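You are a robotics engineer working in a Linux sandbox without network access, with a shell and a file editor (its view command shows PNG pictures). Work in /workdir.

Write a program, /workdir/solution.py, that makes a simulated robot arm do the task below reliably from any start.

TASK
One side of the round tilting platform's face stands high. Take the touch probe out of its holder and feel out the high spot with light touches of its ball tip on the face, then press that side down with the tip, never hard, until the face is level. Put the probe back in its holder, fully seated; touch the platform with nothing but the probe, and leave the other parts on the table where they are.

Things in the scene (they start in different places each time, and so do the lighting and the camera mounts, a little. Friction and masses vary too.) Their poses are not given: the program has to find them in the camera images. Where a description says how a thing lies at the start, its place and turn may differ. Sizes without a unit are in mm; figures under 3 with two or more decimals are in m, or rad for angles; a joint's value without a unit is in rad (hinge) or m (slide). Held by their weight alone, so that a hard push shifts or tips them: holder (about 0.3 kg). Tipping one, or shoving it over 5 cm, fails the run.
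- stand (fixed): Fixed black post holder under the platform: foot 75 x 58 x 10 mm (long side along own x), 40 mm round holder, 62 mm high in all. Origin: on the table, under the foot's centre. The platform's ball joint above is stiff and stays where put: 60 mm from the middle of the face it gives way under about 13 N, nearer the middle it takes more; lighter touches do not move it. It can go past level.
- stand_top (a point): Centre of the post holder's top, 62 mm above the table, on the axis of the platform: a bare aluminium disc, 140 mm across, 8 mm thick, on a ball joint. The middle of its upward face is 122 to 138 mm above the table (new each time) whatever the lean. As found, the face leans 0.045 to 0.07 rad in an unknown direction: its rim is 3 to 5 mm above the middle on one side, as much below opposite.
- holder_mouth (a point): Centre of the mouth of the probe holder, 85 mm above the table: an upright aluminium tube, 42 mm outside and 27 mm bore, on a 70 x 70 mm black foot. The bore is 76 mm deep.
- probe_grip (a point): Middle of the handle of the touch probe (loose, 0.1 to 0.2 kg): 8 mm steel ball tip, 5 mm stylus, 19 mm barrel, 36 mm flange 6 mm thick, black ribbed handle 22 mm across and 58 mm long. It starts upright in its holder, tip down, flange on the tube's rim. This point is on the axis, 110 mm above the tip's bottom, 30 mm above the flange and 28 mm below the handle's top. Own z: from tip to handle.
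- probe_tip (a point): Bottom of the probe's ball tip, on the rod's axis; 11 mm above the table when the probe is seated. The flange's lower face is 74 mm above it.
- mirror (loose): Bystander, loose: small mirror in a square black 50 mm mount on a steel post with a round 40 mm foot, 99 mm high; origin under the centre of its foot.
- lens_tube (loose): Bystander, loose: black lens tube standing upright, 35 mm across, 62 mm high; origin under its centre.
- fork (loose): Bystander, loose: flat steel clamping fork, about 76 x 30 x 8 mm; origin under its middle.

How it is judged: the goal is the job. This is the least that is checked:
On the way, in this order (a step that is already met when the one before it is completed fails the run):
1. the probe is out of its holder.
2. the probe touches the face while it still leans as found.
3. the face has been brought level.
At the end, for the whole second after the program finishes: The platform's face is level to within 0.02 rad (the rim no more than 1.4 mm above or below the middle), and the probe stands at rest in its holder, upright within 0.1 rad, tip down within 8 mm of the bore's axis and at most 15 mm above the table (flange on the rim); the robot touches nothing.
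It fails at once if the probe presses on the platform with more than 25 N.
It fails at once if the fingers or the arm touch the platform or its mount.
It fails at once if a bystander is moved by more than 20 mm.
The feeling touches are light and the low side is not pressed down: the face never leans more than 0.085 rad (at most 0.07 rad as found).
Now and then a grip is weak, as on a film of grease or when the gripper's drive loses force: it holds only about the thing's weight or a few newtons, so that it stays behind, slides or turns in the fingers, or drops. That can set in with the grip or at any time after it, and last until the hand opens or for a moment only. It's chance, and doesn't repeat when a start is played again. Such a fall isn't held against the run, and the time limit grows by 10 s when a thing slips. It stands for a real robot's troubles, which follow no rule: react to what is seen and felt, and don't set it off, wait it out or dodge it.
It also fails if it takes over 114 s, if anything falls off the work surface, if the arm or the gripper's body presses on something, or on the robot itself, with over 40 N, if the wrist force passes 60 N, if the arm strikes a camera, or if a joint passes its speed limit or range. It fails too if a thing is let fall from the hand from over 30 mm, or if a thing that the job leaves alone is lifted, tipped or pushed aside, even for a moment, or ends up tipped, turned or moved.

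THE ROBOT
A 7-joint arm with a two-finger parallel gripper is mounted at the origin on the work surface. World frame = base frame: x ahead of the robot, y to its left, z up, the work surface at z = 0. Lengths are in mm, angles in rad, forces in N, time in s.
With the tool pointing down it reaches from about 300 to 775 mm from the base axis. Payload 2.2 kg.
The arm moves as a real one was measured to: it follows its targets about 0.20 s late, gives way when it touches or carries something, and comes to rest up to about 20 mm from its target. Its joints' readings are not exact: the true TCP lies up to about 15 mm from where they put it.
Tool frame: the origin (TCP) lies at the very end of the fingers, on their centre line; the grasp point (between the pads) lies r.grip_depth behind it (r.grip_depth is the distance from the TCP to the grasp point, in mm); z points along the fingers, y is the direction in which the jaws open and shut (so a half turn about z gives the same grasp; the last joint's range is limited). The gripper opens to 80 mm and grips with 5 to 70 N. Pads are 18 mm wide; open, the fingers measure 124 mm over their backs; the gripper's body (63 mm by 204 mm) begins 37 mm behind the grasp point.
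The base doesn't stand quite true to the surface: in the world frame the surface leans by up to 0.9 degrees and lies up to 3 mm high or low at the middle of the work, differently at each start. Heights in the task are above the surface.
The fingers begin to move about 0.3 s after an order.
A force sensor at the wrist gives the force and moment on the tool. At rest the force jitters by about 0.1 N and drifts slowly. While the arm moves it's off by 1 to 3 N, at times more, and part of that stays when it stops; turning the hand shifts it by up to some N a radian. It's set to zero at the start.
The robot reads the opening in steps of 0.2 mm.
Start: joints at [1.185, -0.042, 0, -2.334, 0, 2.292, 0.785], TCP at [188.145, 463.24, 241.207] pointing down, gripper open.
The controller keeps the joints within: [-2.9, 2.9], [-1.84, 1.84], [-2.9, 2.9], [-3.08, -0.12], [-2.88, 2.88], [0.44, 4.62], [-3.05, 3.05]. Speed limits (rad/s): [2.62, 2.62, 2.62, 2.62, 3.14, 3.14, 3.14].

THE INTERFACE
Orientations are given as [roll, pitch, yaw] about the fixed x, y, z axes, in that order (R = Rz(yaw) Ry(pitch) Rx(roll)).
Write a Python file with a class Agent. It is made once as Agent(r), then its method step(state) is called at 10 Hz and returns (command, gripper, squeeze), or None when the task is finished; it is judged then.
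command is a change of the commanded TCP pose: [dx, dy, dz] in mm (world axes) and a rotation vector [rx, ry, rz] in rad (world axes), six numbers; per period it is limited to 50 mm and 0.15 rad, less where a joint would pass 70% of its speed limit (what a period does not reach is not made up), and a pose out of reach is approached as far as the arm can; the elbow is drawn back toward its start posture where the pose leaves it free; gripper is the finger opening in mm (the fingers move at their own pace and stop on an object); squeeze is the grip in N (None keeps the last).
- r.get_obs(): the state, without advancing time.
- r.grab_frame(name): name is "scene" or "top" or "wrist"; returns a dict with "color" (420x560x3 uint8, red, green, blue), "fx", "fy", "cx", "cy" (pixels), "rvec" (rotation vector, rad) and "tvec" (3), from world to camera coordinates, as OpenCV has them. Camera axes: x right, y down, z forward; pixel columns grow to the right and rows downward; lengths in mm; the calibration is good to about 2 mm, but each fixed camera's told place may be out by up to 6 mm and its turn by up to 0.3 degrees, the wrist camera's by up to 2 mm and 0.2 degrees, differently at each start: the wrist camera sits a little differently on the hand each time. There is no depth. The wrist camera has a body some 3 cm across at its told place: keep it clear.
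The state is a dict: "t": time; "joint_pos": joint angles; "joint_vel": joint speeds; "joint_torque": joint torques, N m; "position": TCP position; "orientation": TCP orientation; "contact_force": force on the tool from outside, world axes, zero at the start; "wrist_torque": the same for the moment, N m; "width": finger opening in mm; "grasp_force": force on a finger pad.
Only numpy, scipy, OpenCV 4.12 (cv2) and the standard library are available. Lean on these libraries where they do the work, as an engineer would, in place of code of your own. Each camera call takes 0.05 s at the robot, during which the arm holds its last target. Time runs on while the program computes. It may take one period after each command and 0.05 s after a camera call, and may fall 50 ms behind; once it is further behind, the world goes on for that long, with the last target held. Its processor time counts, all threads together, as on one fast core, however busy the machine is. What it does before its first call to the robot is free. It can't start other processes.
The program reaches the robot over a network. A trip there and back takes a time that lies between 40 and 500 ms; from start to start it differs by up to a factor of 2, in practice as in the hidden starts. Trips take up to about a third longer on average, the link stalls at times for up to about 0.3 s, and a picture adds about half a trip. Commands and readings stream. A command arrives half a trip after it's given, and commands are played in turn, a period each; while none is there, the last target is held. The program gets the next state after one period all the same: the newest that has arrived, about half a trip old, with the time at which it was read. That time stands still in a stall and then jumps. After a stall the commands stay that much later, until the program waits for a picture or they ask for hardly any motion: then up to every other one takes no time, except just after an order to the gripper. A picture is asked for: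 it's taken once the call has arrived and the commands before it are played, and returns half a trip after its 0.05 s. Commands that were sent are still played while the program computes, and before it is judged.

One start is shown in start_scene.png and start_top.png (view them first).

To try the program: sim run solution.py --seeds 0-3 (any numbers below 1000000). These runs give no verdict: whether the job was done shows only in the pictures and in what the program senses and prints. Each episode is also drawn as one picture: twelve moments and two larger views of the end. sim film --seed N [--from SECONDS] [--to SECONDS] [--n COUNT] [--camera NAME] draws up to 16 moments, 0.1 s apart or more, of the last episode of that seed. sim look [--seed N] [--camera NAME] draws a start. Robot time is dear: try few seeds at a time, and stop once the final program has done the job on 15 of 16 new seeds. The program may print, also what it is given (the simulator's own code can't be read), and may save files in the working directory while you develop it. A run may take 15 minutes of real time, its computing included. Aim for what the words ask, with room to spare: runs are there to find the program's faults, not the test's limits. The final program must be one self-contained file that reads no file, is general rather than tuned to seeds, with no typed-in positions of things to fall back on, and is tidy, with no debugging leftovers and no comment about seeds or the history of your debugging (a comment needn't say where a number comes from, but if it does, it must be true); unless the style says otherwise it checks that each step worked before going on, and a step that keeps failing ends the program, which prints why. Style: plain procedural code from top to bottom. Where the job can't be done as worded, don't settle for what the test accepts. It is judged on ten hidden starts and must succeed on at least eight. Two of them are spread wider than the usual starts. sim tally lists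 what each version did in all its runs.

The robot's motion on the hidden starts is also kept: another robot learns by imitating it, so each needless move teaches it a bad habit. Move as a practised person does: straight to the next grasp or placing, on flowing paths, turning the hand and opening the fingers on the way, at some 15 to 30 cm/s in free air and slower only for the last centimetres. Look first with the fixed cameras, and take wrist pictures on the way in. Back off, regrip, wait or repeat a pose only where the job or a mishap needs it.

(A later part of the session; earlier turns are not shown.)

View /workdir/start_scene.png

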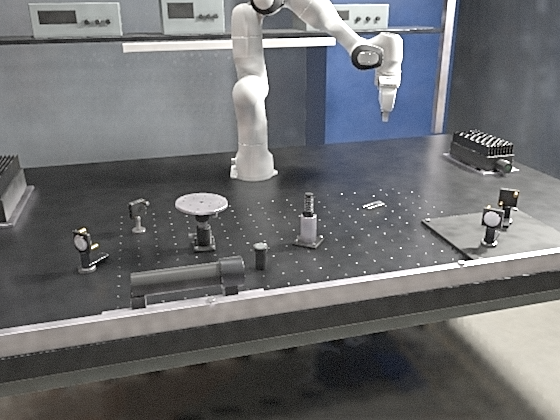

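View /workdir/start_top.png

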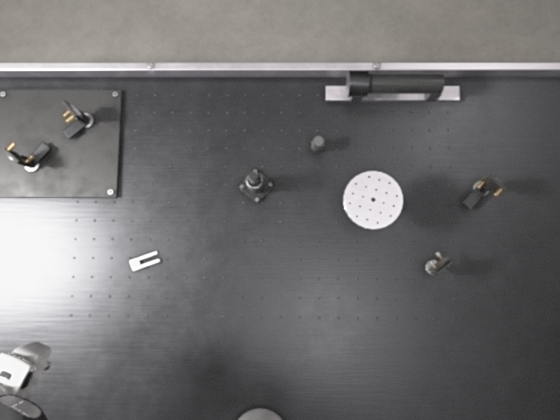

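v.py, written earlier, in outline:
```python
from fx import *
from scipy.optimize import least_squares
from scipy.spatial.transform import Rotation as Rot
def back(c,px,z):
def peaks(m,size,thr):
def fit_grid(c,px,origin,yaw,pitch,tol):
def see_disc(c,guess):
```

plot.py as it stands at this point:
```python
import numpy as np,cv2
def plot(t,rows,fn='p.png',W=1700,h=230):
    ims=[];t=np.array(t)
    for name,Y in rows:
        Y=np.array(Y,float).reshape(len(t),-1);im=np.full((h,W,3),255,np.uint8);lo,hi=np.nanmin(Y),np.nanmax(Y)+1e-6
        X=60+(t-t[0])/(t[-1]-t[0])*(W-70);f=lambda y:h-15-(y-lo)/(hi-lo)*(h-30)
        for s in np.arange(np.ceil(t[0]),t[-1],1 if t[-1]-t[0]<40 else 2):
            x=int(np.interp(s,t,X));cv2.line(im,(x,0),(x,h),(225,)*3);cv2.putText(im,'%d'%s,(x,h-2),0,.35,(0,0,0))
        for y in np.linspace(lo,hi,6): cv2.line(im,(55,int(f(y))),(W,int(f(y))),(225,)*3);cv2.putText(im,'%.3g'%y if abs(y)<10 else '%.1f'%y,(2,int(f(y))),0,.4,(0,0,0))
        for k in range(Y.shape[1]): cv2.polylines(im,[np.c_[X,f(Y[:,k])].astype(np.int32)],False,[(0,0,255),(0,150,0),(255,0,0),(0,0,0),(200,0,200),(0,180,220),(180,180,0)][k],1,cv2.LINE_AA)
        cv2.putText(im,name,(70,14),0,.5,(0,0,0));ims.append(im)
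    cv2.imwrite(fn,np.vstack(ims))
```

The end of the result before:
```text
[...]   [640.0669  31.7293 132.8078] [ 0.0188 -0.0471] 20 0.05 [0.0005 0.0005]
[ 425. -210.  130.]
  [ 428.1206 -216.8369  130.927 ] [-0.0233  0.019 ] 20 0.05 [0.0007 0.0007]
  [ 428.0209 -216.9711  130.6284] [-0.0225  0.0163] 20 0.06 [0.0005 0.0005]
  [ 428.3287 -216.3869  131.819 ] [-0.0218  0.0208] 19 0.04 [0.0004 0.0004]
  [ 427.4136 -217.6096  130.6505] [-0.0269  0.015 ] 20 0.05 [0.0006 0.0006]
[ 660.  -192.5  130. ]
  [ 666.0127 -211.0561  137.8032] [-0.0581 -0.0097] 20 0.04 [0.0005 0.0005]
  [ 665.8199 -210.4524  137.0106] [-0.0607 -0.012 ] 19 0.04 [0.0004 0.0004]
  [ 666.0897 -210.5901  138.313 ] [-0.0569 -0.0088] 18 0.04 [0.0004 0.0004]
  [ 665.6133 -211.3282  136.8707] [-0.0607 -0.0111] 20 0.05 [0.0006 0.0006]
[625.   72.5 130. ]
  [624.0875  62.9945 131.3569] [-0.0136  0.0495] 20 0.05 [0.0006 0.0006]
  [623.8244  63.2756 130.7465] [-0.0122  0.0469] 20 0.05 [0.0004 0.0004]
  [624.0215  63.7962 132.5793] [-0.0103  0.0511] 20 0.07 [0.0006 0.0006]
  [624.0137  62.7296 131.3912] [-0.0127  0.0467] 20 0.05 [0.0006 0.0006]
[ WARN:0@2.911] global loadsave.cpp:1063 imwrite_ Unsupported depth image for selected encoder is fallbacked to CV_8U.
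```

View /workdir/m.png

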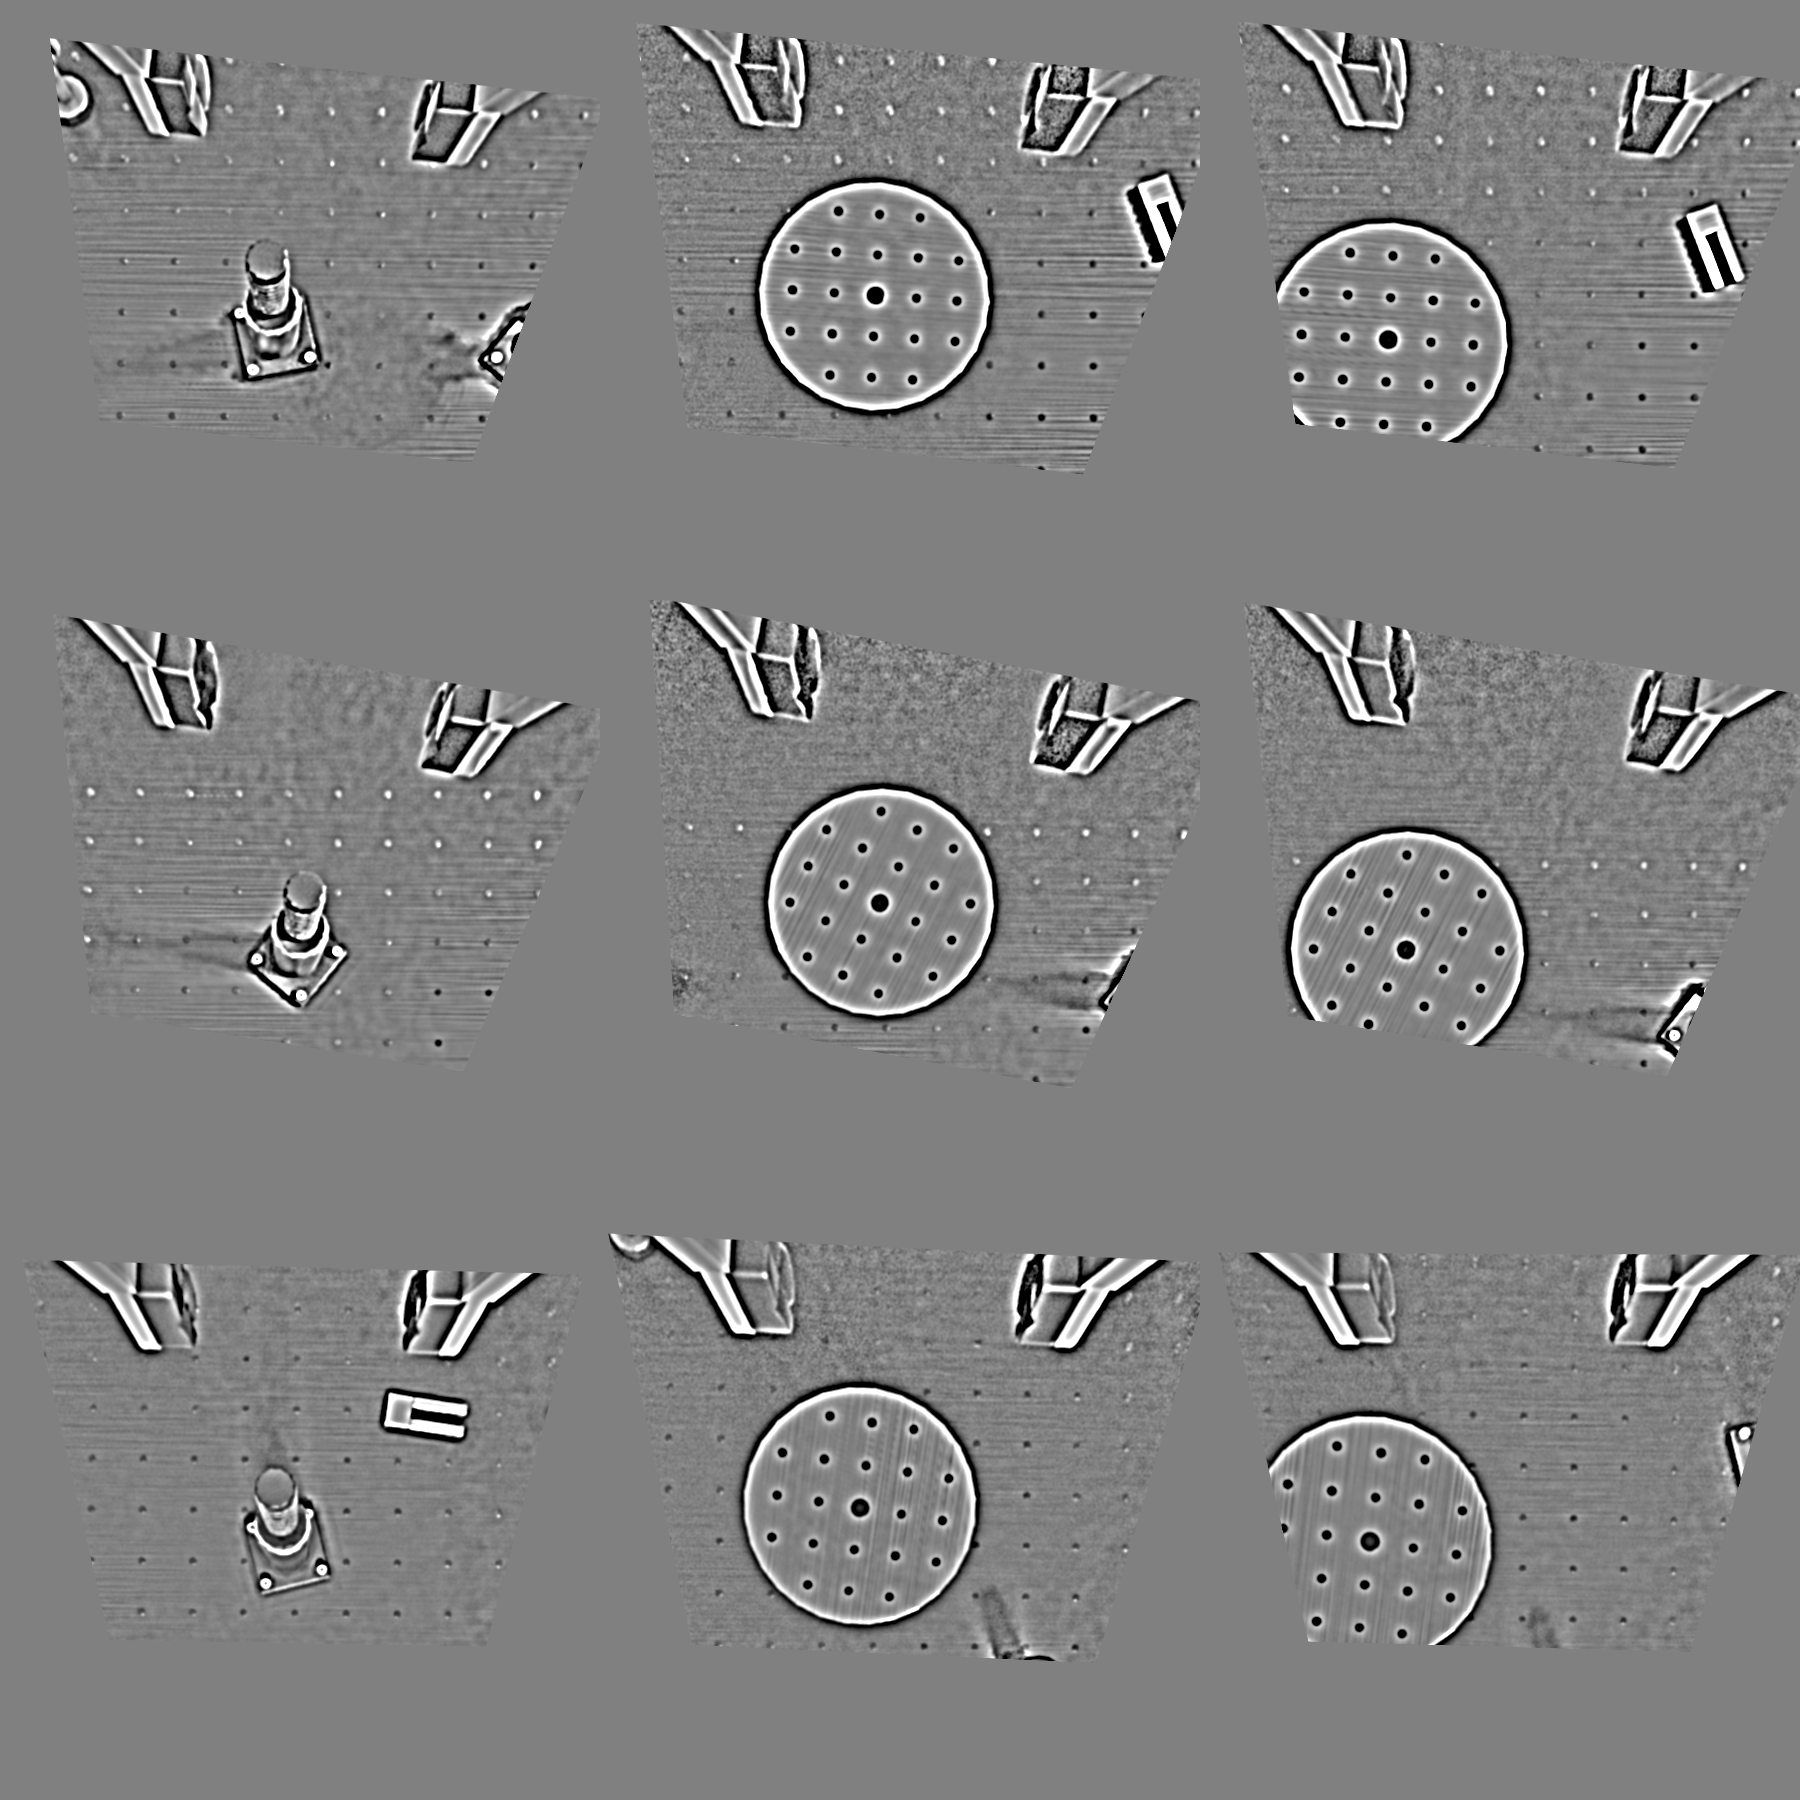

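```bash
cd /workdir; python3 - <<'E'
import pickle,glob
from v import *
rows=[]
for f in sorted(glob.glob('data/ex1*'))[::2]:
    log,fr=pickle.load(open(f,'rb'));D,H=fr[2][1:]
    w=[x for x in fr if x[0]=='wrist']
    c=cam_of(w[1][1]);g=np.log(c['gray']+10)
    v=plan_view(c,g,0,H[0]-200,H[1]-200,900,1400,.3)
    rows.append(np.clip(128+(v-cv2.GaussianBlur(v,(0,0),30))*500,0,255).astype(np.uint8))
cv2.imwrite('m.png',np.vstack(rows))
E
```

View /workdir/m.png

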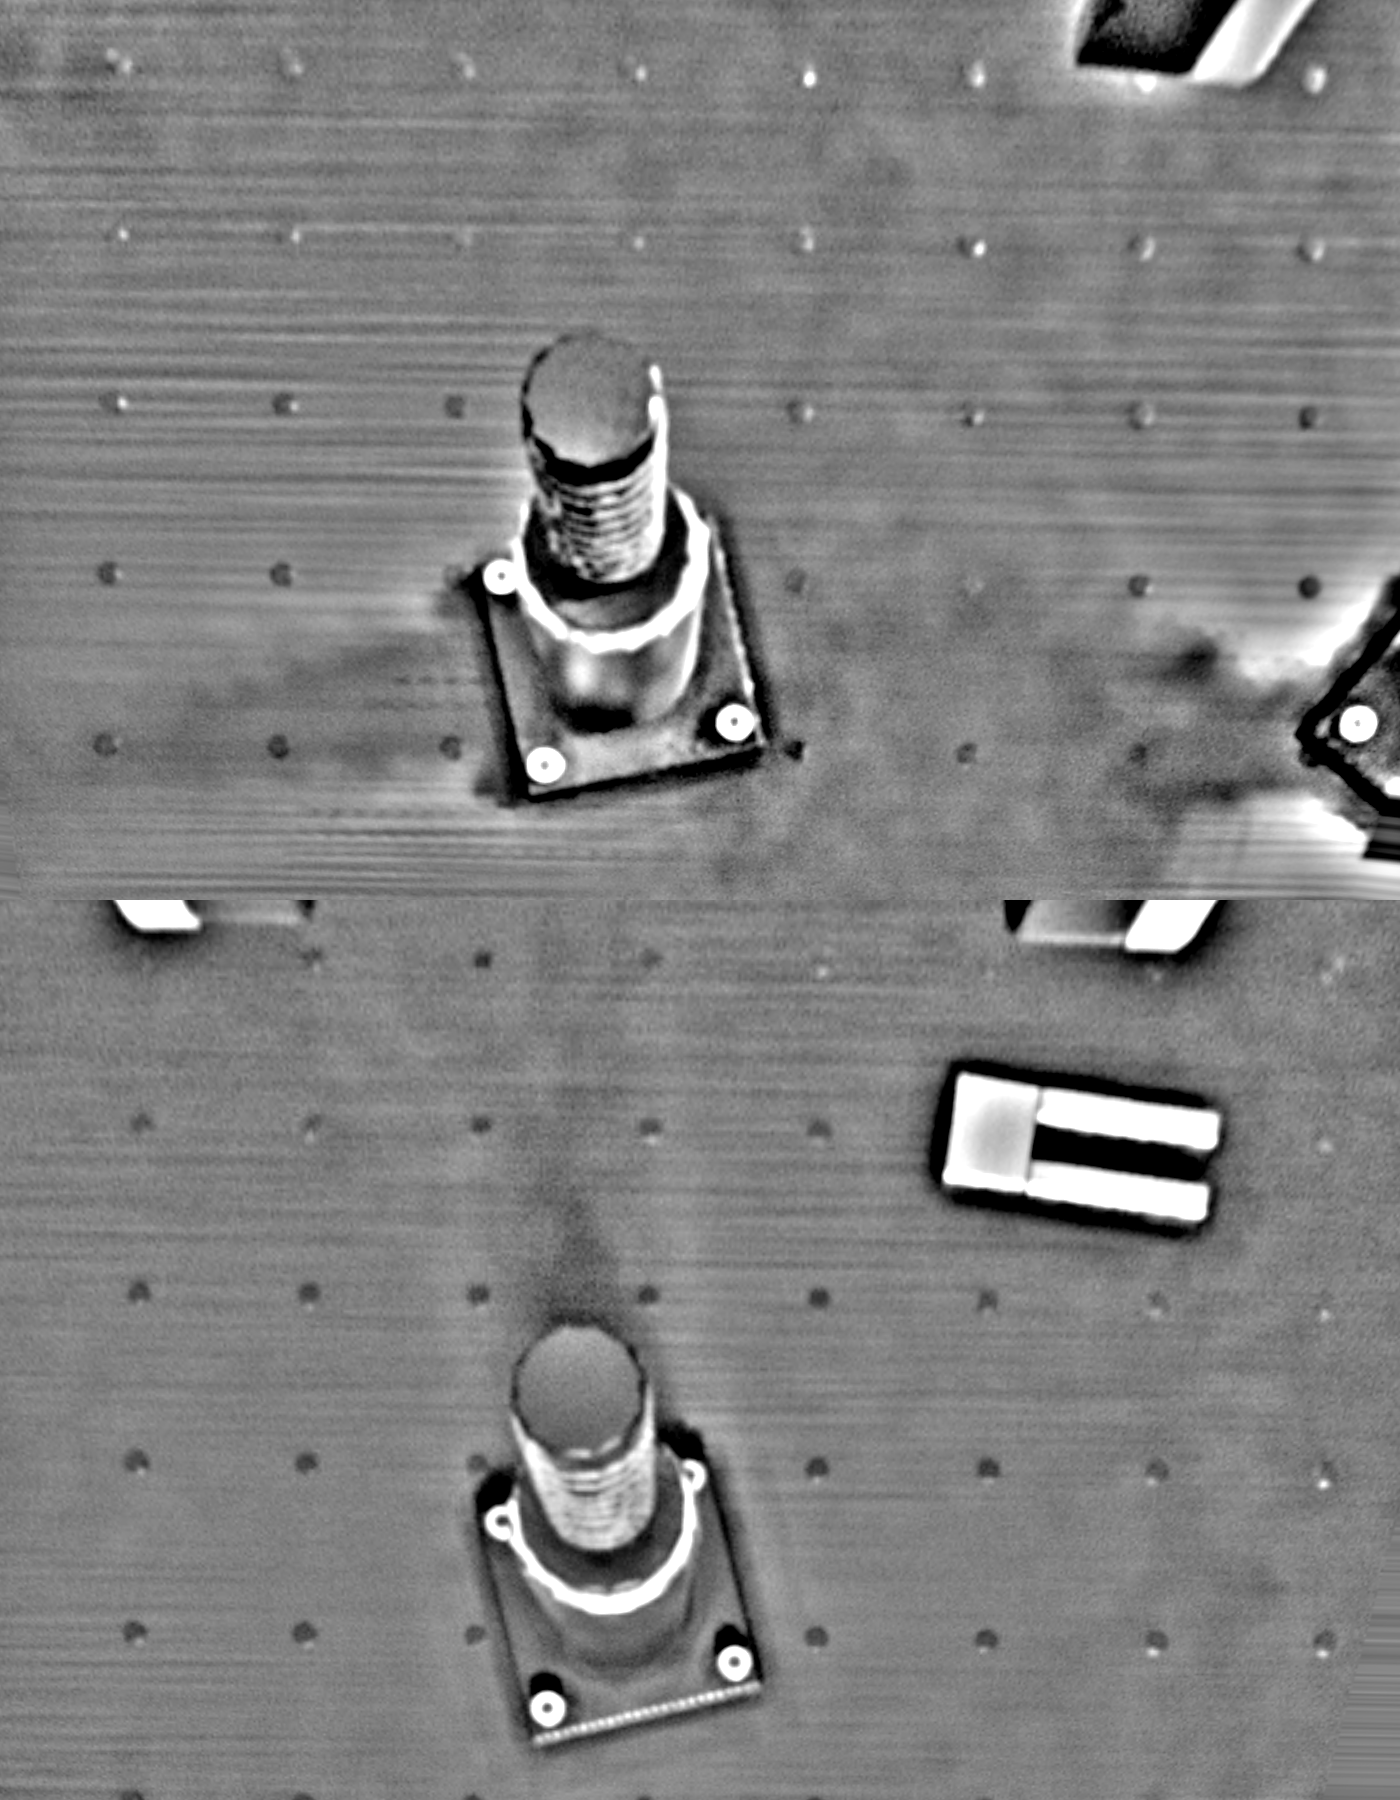

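```bash
cd /workdir; cat >> v.py <<'E'
from scipy import ndimage
def see_table(c,z,dbg=None):
    s=.75;n=800;mid=back(c,np.array([[280,200.]]),z)[0];x0,y0=mid[0]-300,mid[1]-300
    g=np.log(c['gray']+15)
    v=cv2.GaussianBlur(plan_view(c,g,z,x0,y0,n,n,s),(0,0),.8)
    ker=np.zeros((1,25),np.float32);ker[0,:6]=ker[0,-6:]=1/12
    dev=v-cv2.filter2D(v,-1,ker)
    rough=cv2.morphologyEx(cv2.medianBlur(np.clip(v*45,0,255).astype(np.uint8),9),cv2.MORPH_GRADIENT,np.ones((17,17),np.uint8))
    # second pass: background from the sides with the holes clipped out
    bg=cv2.GaussianBlur(v-np.clip(dev,-1,1)*0,(0,0),8)
    u=np.clip((v-bg)*400+128,0,255).astype(np.uint8)
    u=u.astype(np.float32)-ndimage.median_filter(u,size=(1,25))
    e=np.tanh(np.abs(u)/400/.04)
    rad=np.hypot(*np.mgrid[-10:11,-10:11])*s
    a=np.clip((3.1-rad)/s+.5,0,1);b=(1-a)*(rad<6.5)
    m=cv2.filter2D(e,-1,(a/a.sum()-b/b.sum()).astype(np.float32))
    ij,h=peaks(m,21,.2)
    W=np.c_[x0+ij[:,0]*s,y0+ij[:,1]*s,np.full(len(ij),z)];px=project(c,W)
    ok=(px>8).all(1)&(px<[552,412]).all(1)&(rough[ij[:,0].astype(int),ij[:,1].astype(int)]<10)
    W,px,h=W[ok],px[ok],h[ok]
    best=(0,)
    d=(W[:,0]-mid[0])+1j*(W[:,1]-mid[1])
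    for sc in np.arange(.94,1.061,.01):
        for yaw in np.arange(-.05,.051,.01):
            q=d*sc*np.exp(-1j*yaw)*2*np.pi/50
            a,b=np.sum(h*np.exp(1j*q.real)),np.sum(h*np.exp(1j*q.imag))
            if abs(a)+abs(b)>best[0]: best=(abs(a)+abs(b),sc,yaw,(np.angle(a)+1j*np.angle(b))*50/2/np.pi)
    _,sc,yaw,o=best;o=o*np.exp(1j*yaw)/sc
    o=c['eye']+(mid+[o.real,o.imag,0]-c['eye'])*sc
    r=fit_grid(c,px,o,yaw,50,(5,3,2));r['all']=px;r['m']=m
    return r
E
cat > t2.py <<'E'
import pickle,glob,time
from v import *
np.set_printoptions(precision=4,suppress=True)
rows=[]
for f in sorted(glob.glob('data/ex1*')):
    log,fr=pickle.load(open(f,'rb'));D,H=fr[2][1:];print(D)
    w=[x for x in fr if x[0]=='wrist'];row=[]
    for k,x in enumerate(w):
        c=cam_of(x[1]);t0=time.process_time();t=see_table(c,0);t0=time.process_time()-t0
        rel=see_disc(c,D)['slope']-t['slope'] if k>2 else np.zeros(2)
        print(' ',round(t['o'][2],1),t['slope'],t['n'],len(t['all']),round(t['rms'],2),t['sd'],'rel',rel,np.hypot(*rel).round(4),round(t0,2))
        im=x[1]['color'].copy()
        for p in t['all']: cv2.circle(im,tuple(p.astype(int)),8,(0,0,255))
        for p,r in zip(t['px'],t['res']): cv2.circle(im,tuple(p.astype(int)),8,(0,255,0));cv2.line(im,tuple(p.astype(int)),tuple((p-20*r).astype(int)),(255,0,0))
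        if k in(1,3,5): row.append(im)
    rows.append(np.hstack(row))
cv2.imwrite('m.png',np.vstack(rows))
E
python3 t2.py
```

View /workdir/m.png

```text
[637.5  42.5 130. ]
  9.1 [0.0189 0.    ] 40 104 0.9 [0.0026 0.0036] rel [0. 0.] 0.0 0.43
  9.5 [ 0.0105 -0.0032] 32 104 0.8 [0.0025 0.003 ] rel [0. 0.] 0.0 0.6
  9.9 [0.0159 0.0038] 29 93 1.07 [0.0049 0.0056] rel [0. 0.] 0.0 0.43
  9.9 [ 0.0189 -0.003 ] 28 92 0.79 [0.0029 0.0032] rel [-0.0005 -0.0419] 0.0419 0.44
  9.7 [0.029 0.   ] 24 60 0.76 [0.0031 0.0042] rel [-0.0093 -0.0483] 0.0492 0.46
  9.0 [0.0127 0.0078] 34 85 0.81 [0.003  0.0047] rel [ 0.0065 -0.0509] 0.0513 0.41
  11.6 [0.0275 0.0054] 26 119 0.67 [0.0027 0.0043] rel [-0.0087 -0.0525] 0.0532 0.42
[ 425. -210.  130.]
  0.4 [0.0257 0.001 ] 37 106 1.01 [0.0047 0.0097] rel [0. 0.] 0.0 0.44
  1.0 [0.0333 0.0048] 41 108 0.87 [0.0034 0.0057] rel [0. 0.] 0.0 0.46
  2.7 [0.0391 0.0047] 30 85 1.01 [0.0054 0.0088] rel [0. 0.] 0.0 0.41
  -2.2 [0.0249 0.0025] 19 110 0.63 [0.003  0.0062] rel [-0.0482  0.0165] 0.0509 0.46
  0.5 [ 0.0213 -0.0001] 25 78 0.82 [0.0029 0.0054] rel [-0.0437  0.0163] 0.0467 0.5
  -4.1 [0.0251 0.006 ] 17 106 0.91 [0.0106 0.0102] rel [-0.0469  0.0148] 0.0492 0.41
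  -1.1 [0.0167 0.0022] 16 95 0.72 [0.0038 0.0073] rel [-0.0436  0.0128] 0.0454 0.42
[ 660.  -192.5  130. ]
  6.5 [ 0.0111 -0.0001] 40 78 0.5 [0.0018 0.0019] rel [0. 0.] 0.0 0.53
  6.6 [ 0.0148 -0.0015] 40 71 0.46 [0.0018 0.002 ] rel [0. 0.] 0.0 0.66
  6.4 [ 0.0146 -0.0012] 35 69 0.63 [0.0027 0.0025] rel [0. 0.] 0.0 0.63
  5.9 [ 0.0093 -0.0207] 40 92 0.59 [0.0018 0.0023] rel [-0.0674  0.011 ] 0.0683 0.7
  5.8 [ 0.0031 -0.0176] 36 69 0.6 [0.0016 0.0021] rel [-0.0638  0.0056] 0.064 0.66
  4.9 [ 0.0031 -0.0147] 35 77 0.57 [0.0017 0.0029] rel [-0.06    0.0058] 0.0603 0.66
  6.2 [ 0.0082 -0.0211] 35 97 0.51 [0.0017 0.0018] rel [-0.0689  0.01  ] 0.0696 0.57
[625.   72.5 130. ]
  6.4 [ 0.0201 -0.0092] 43 80 0.77 [0.0027 0.0033] rel [0. 0.] 0.0 0.63
  5.2 [ 0.0157 -0.0136] 43 105 0.85 [0.0032 0.0033] rel [0. 0.] 0.0 0.56
  7.1 [ 0.0248 -0.0067] 32 83 1.0 [0.0033 0.005 ] rel [0. 0.] 0.0 0.63
  5.4 [ 0.0112 -0.0019] 34 111 0.94 [0.0038 0.005 ] rel [-0.0248  0.0514] 0.0571 0.63
  7.7 [ 0.0192 -0.0076] 33 97 0.95 [0.0038 0.0069] rel [-0.0314  0.0545] 0.0629 0.64
  6.0 [0.0166 0.0017] 28 105 0.69 [0.0038 0.0062] rel [-0.0269  0.0495] 0.0563 0.67
  6.4 [ 0.0215 -0.003 ] 28 101 0.56 [0.0029 0.0038] rel [-0.0342  0.0497] 0.0603 0.67
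```

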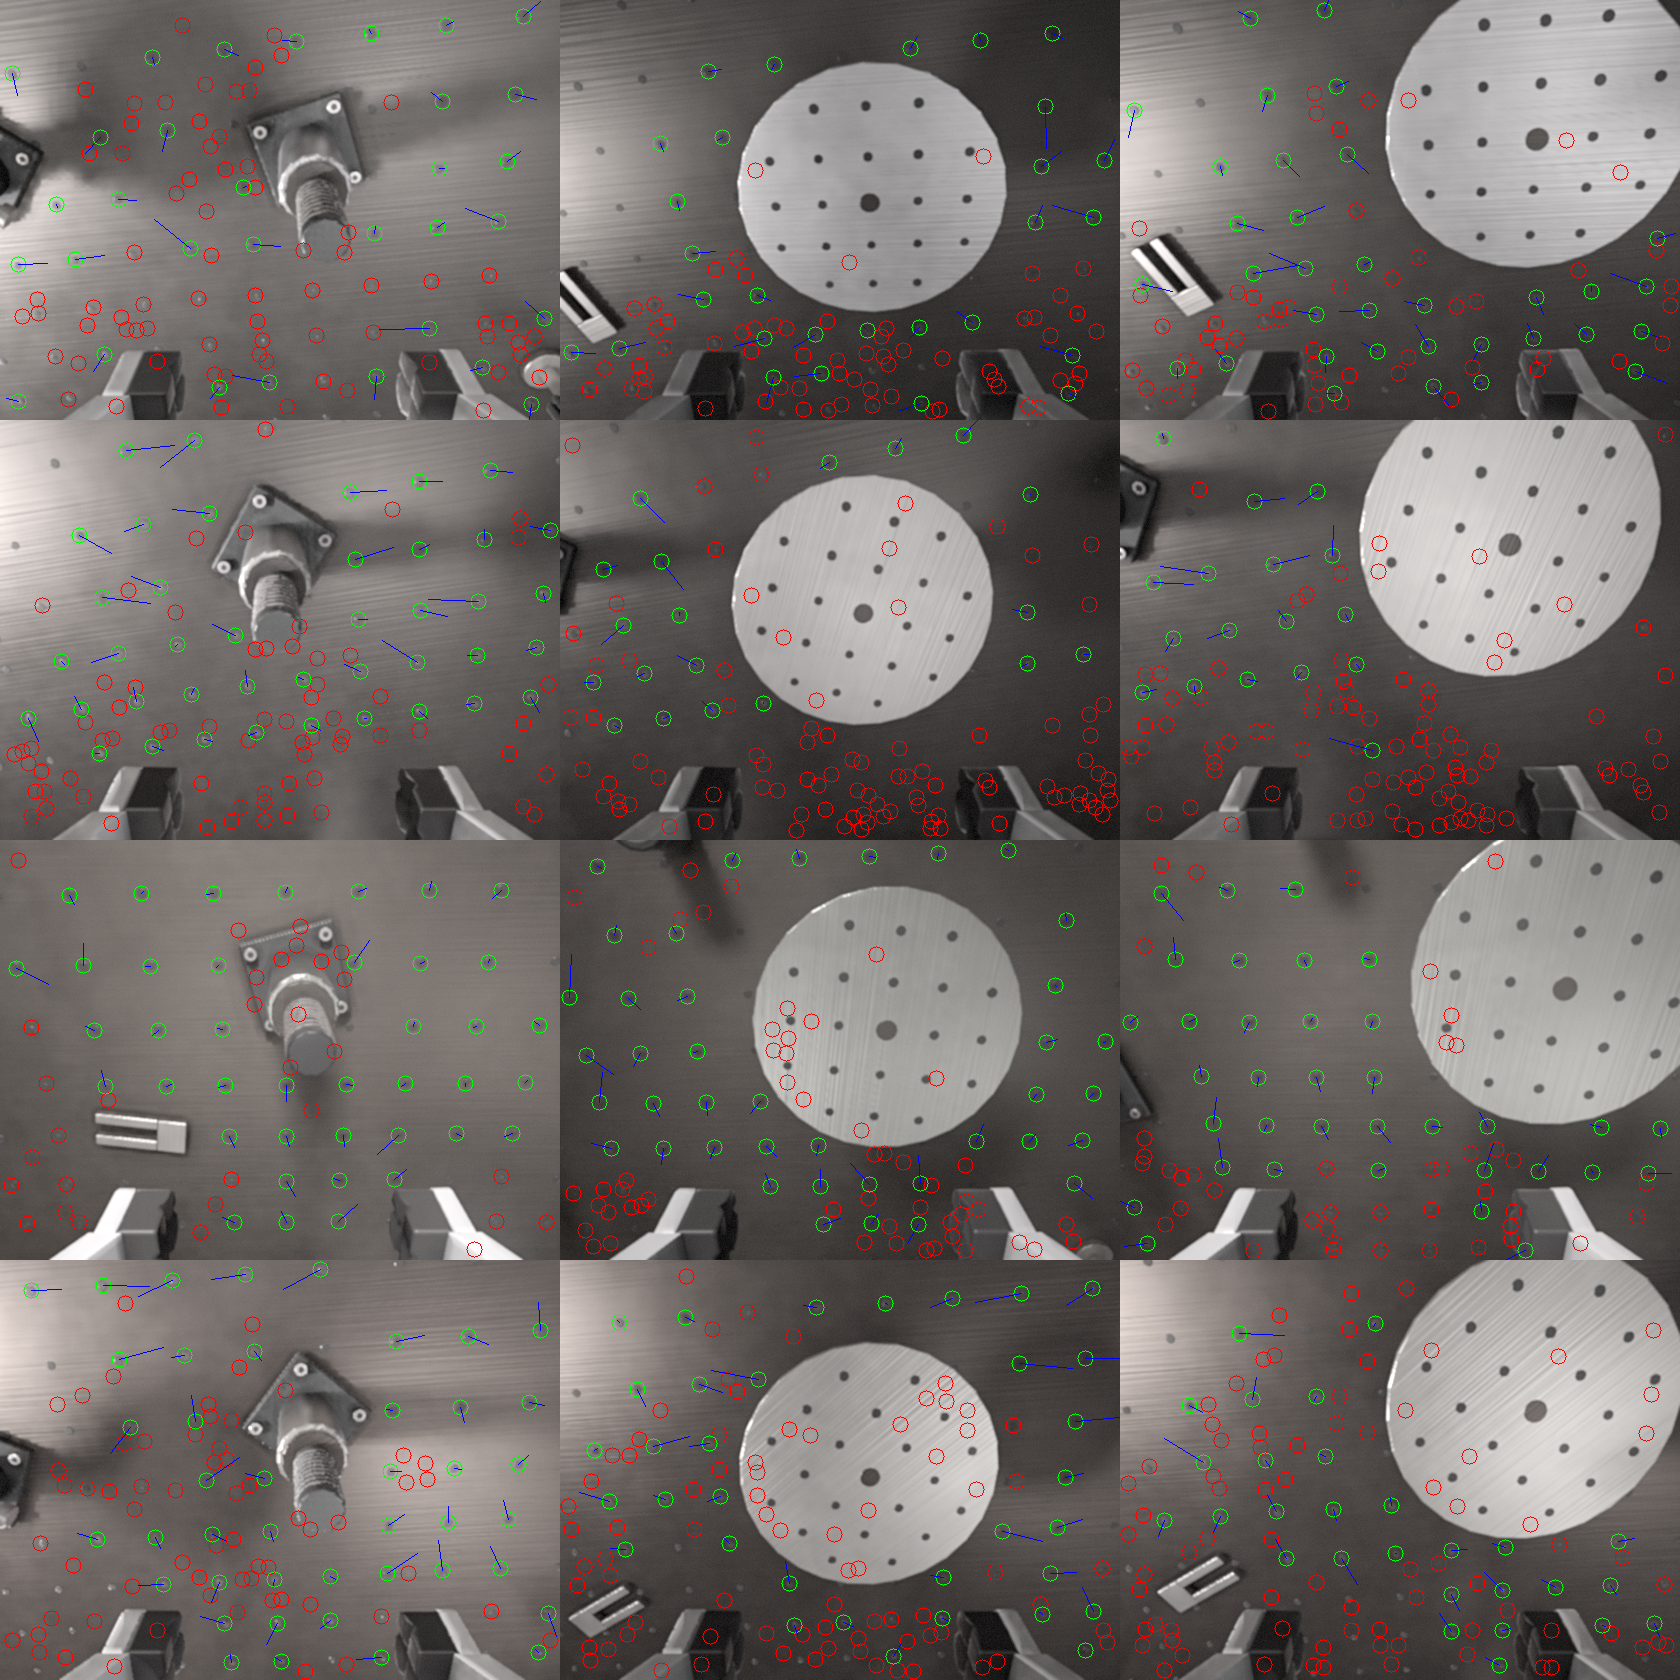

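```bash
cd /workdir; cat > kin.py <<'E'
import numpy as np
from scipy.spatial.transform import Rotation as Rot
DH=[(0,333,0),(0,0,-1),(0,316,1),(82.5,0,1),(-82.5,384,-1),(0,0,1),(88,0,1)]
def fk(q,L=107+103.4+8.8):
    T=np.eye(4);o=[];z=[]
    for (a,d,s),t in zip(DH,q):
        ca,sa=1-abs(s),s;c,n=np.cos(t),np.sin(t)
        T=T@np.array([[c,-n,0,a],[n*ca,c*ca,-sa,-d*sa],[n*sa,c*sa,ca,d*ca],[0,0,0,1]])
        o.append(T[:3,3]);z.append(T[:3,2])
    p=T[:3,3]+L*T[:3,2];R=T[:3,:3]@Rot.from_euler('z',-np.pi/4).as_matrix()
    z=np.array(z);return p,R,np.vstack([np.cross(z,p-np.array(o)).T,z.T])
Q0=np.array([1.185,-0.042,0,-2.334,0,2.292,0.785])
def ik(q,p,R,n=5,g=.1):
    for _ in range(n):
        a,B,J=fk(q);J[:3]/=1000;e=np.r_[(p-a)/1000,Rot.from_matrix(R@B.T).as_rotvec()]
        P=np.linalg.pinv(J);q=q+P@e+g*(np.eye(7)-P@J)@(Q0-q)
    return q
E
python3 - <<'E'
import pickle,glob
from kin import *
from plot import plot
np.set_printoptions(precision=4,suppress=True,linewidth=150)
print(fk(Q0)[0])
for f in sorted(glob.glob('data/ex1*'))[:2]:
    log,fr=pickle.load(open(f,'rb'));D,H=fr[2][1:]
    s=log[0][0];print(fk(s['joint_pos'])[0],s['position'])
    off=fk(Q0)[0]-s['position'];yaw=np.arctan2(D[1]+H[1],D[0]+H[0]);R=Rot.from_euler('xyz',[np.pi,0,yaw]).as_matrix()
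    E=[];Q=[];t=[]
    for k in range(40,len(log)):
        s,c=log[k];q=s['joint_pos'];qt=ik(q,log[k-6][1]+off,R,3,0);E.append(np.clip(qt-q,-.03,.03));Q.append(q);t.append(s['t'])
    E=np.array(E);Q=np.array(Q);print(Q[::30])
V=np.array([s['joint_vel'] for s,c in log[40:]])
plot(t,[('j%d err, vel/10'%(j+1),np.c_[E[:,j],np.clip(V[:,j]/10,-.02,.02),0*E[:,j]]) for j in range(7)],h=190)
E
```

View /workdir/p.png

```text
[188.1566 463.2694 241.3927]
[187.329  461.2673 237.9691] [187.329  461.2673 237.9691]
[[ 0.0162  0.4276 -0.3631 -1.7551  0.1675  2.1533  0.486 ]
 [-0.1174  0.4234 -0.0633 -1.792   0.0497  2.2106  0.6954]
 [ 0.0494  0.3421  0.0177 -1.7974  0.0115  2.139   0.9612]
 [ 0.0499  0.3473  0.0176 -1.7992  0.0114  2.1389  0.9612]
 [ 0.0503  0.4966  0.0133 -1.5832  0.0115  2.0815  0.9612]
 [ 0.1125  0.2972 -0.0015 -1.8916  0.0098  2.163   1.0282]]
[187.3334 461.2772 237.9589] [187.3334 461.2772 237.9589]
[[ 0.4014 -0.1224 -0.2814 -2.4549 -0.0578  2.3206  1.102 ]
 [ 0.1147 -0.076  -0.1764 -2.4921 -0.0264  2.4095  0.9327]
 [-0.2875 -0.1443 -0.1619 -2.4231 -0.0435  2.2817  0.5483]
 [-0.3856 -0.1261 -0.0648 -2.4231 -0.0314  2.2817  0.5368]
 [-0.4155 -0.0283 -0.0026 -2.3133 -0.0166  2.2818  0.5357]
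 [-0.4011 -0.2379 -0.0038 -2.5559 -0.0114  2.2958  0.5633]]
```

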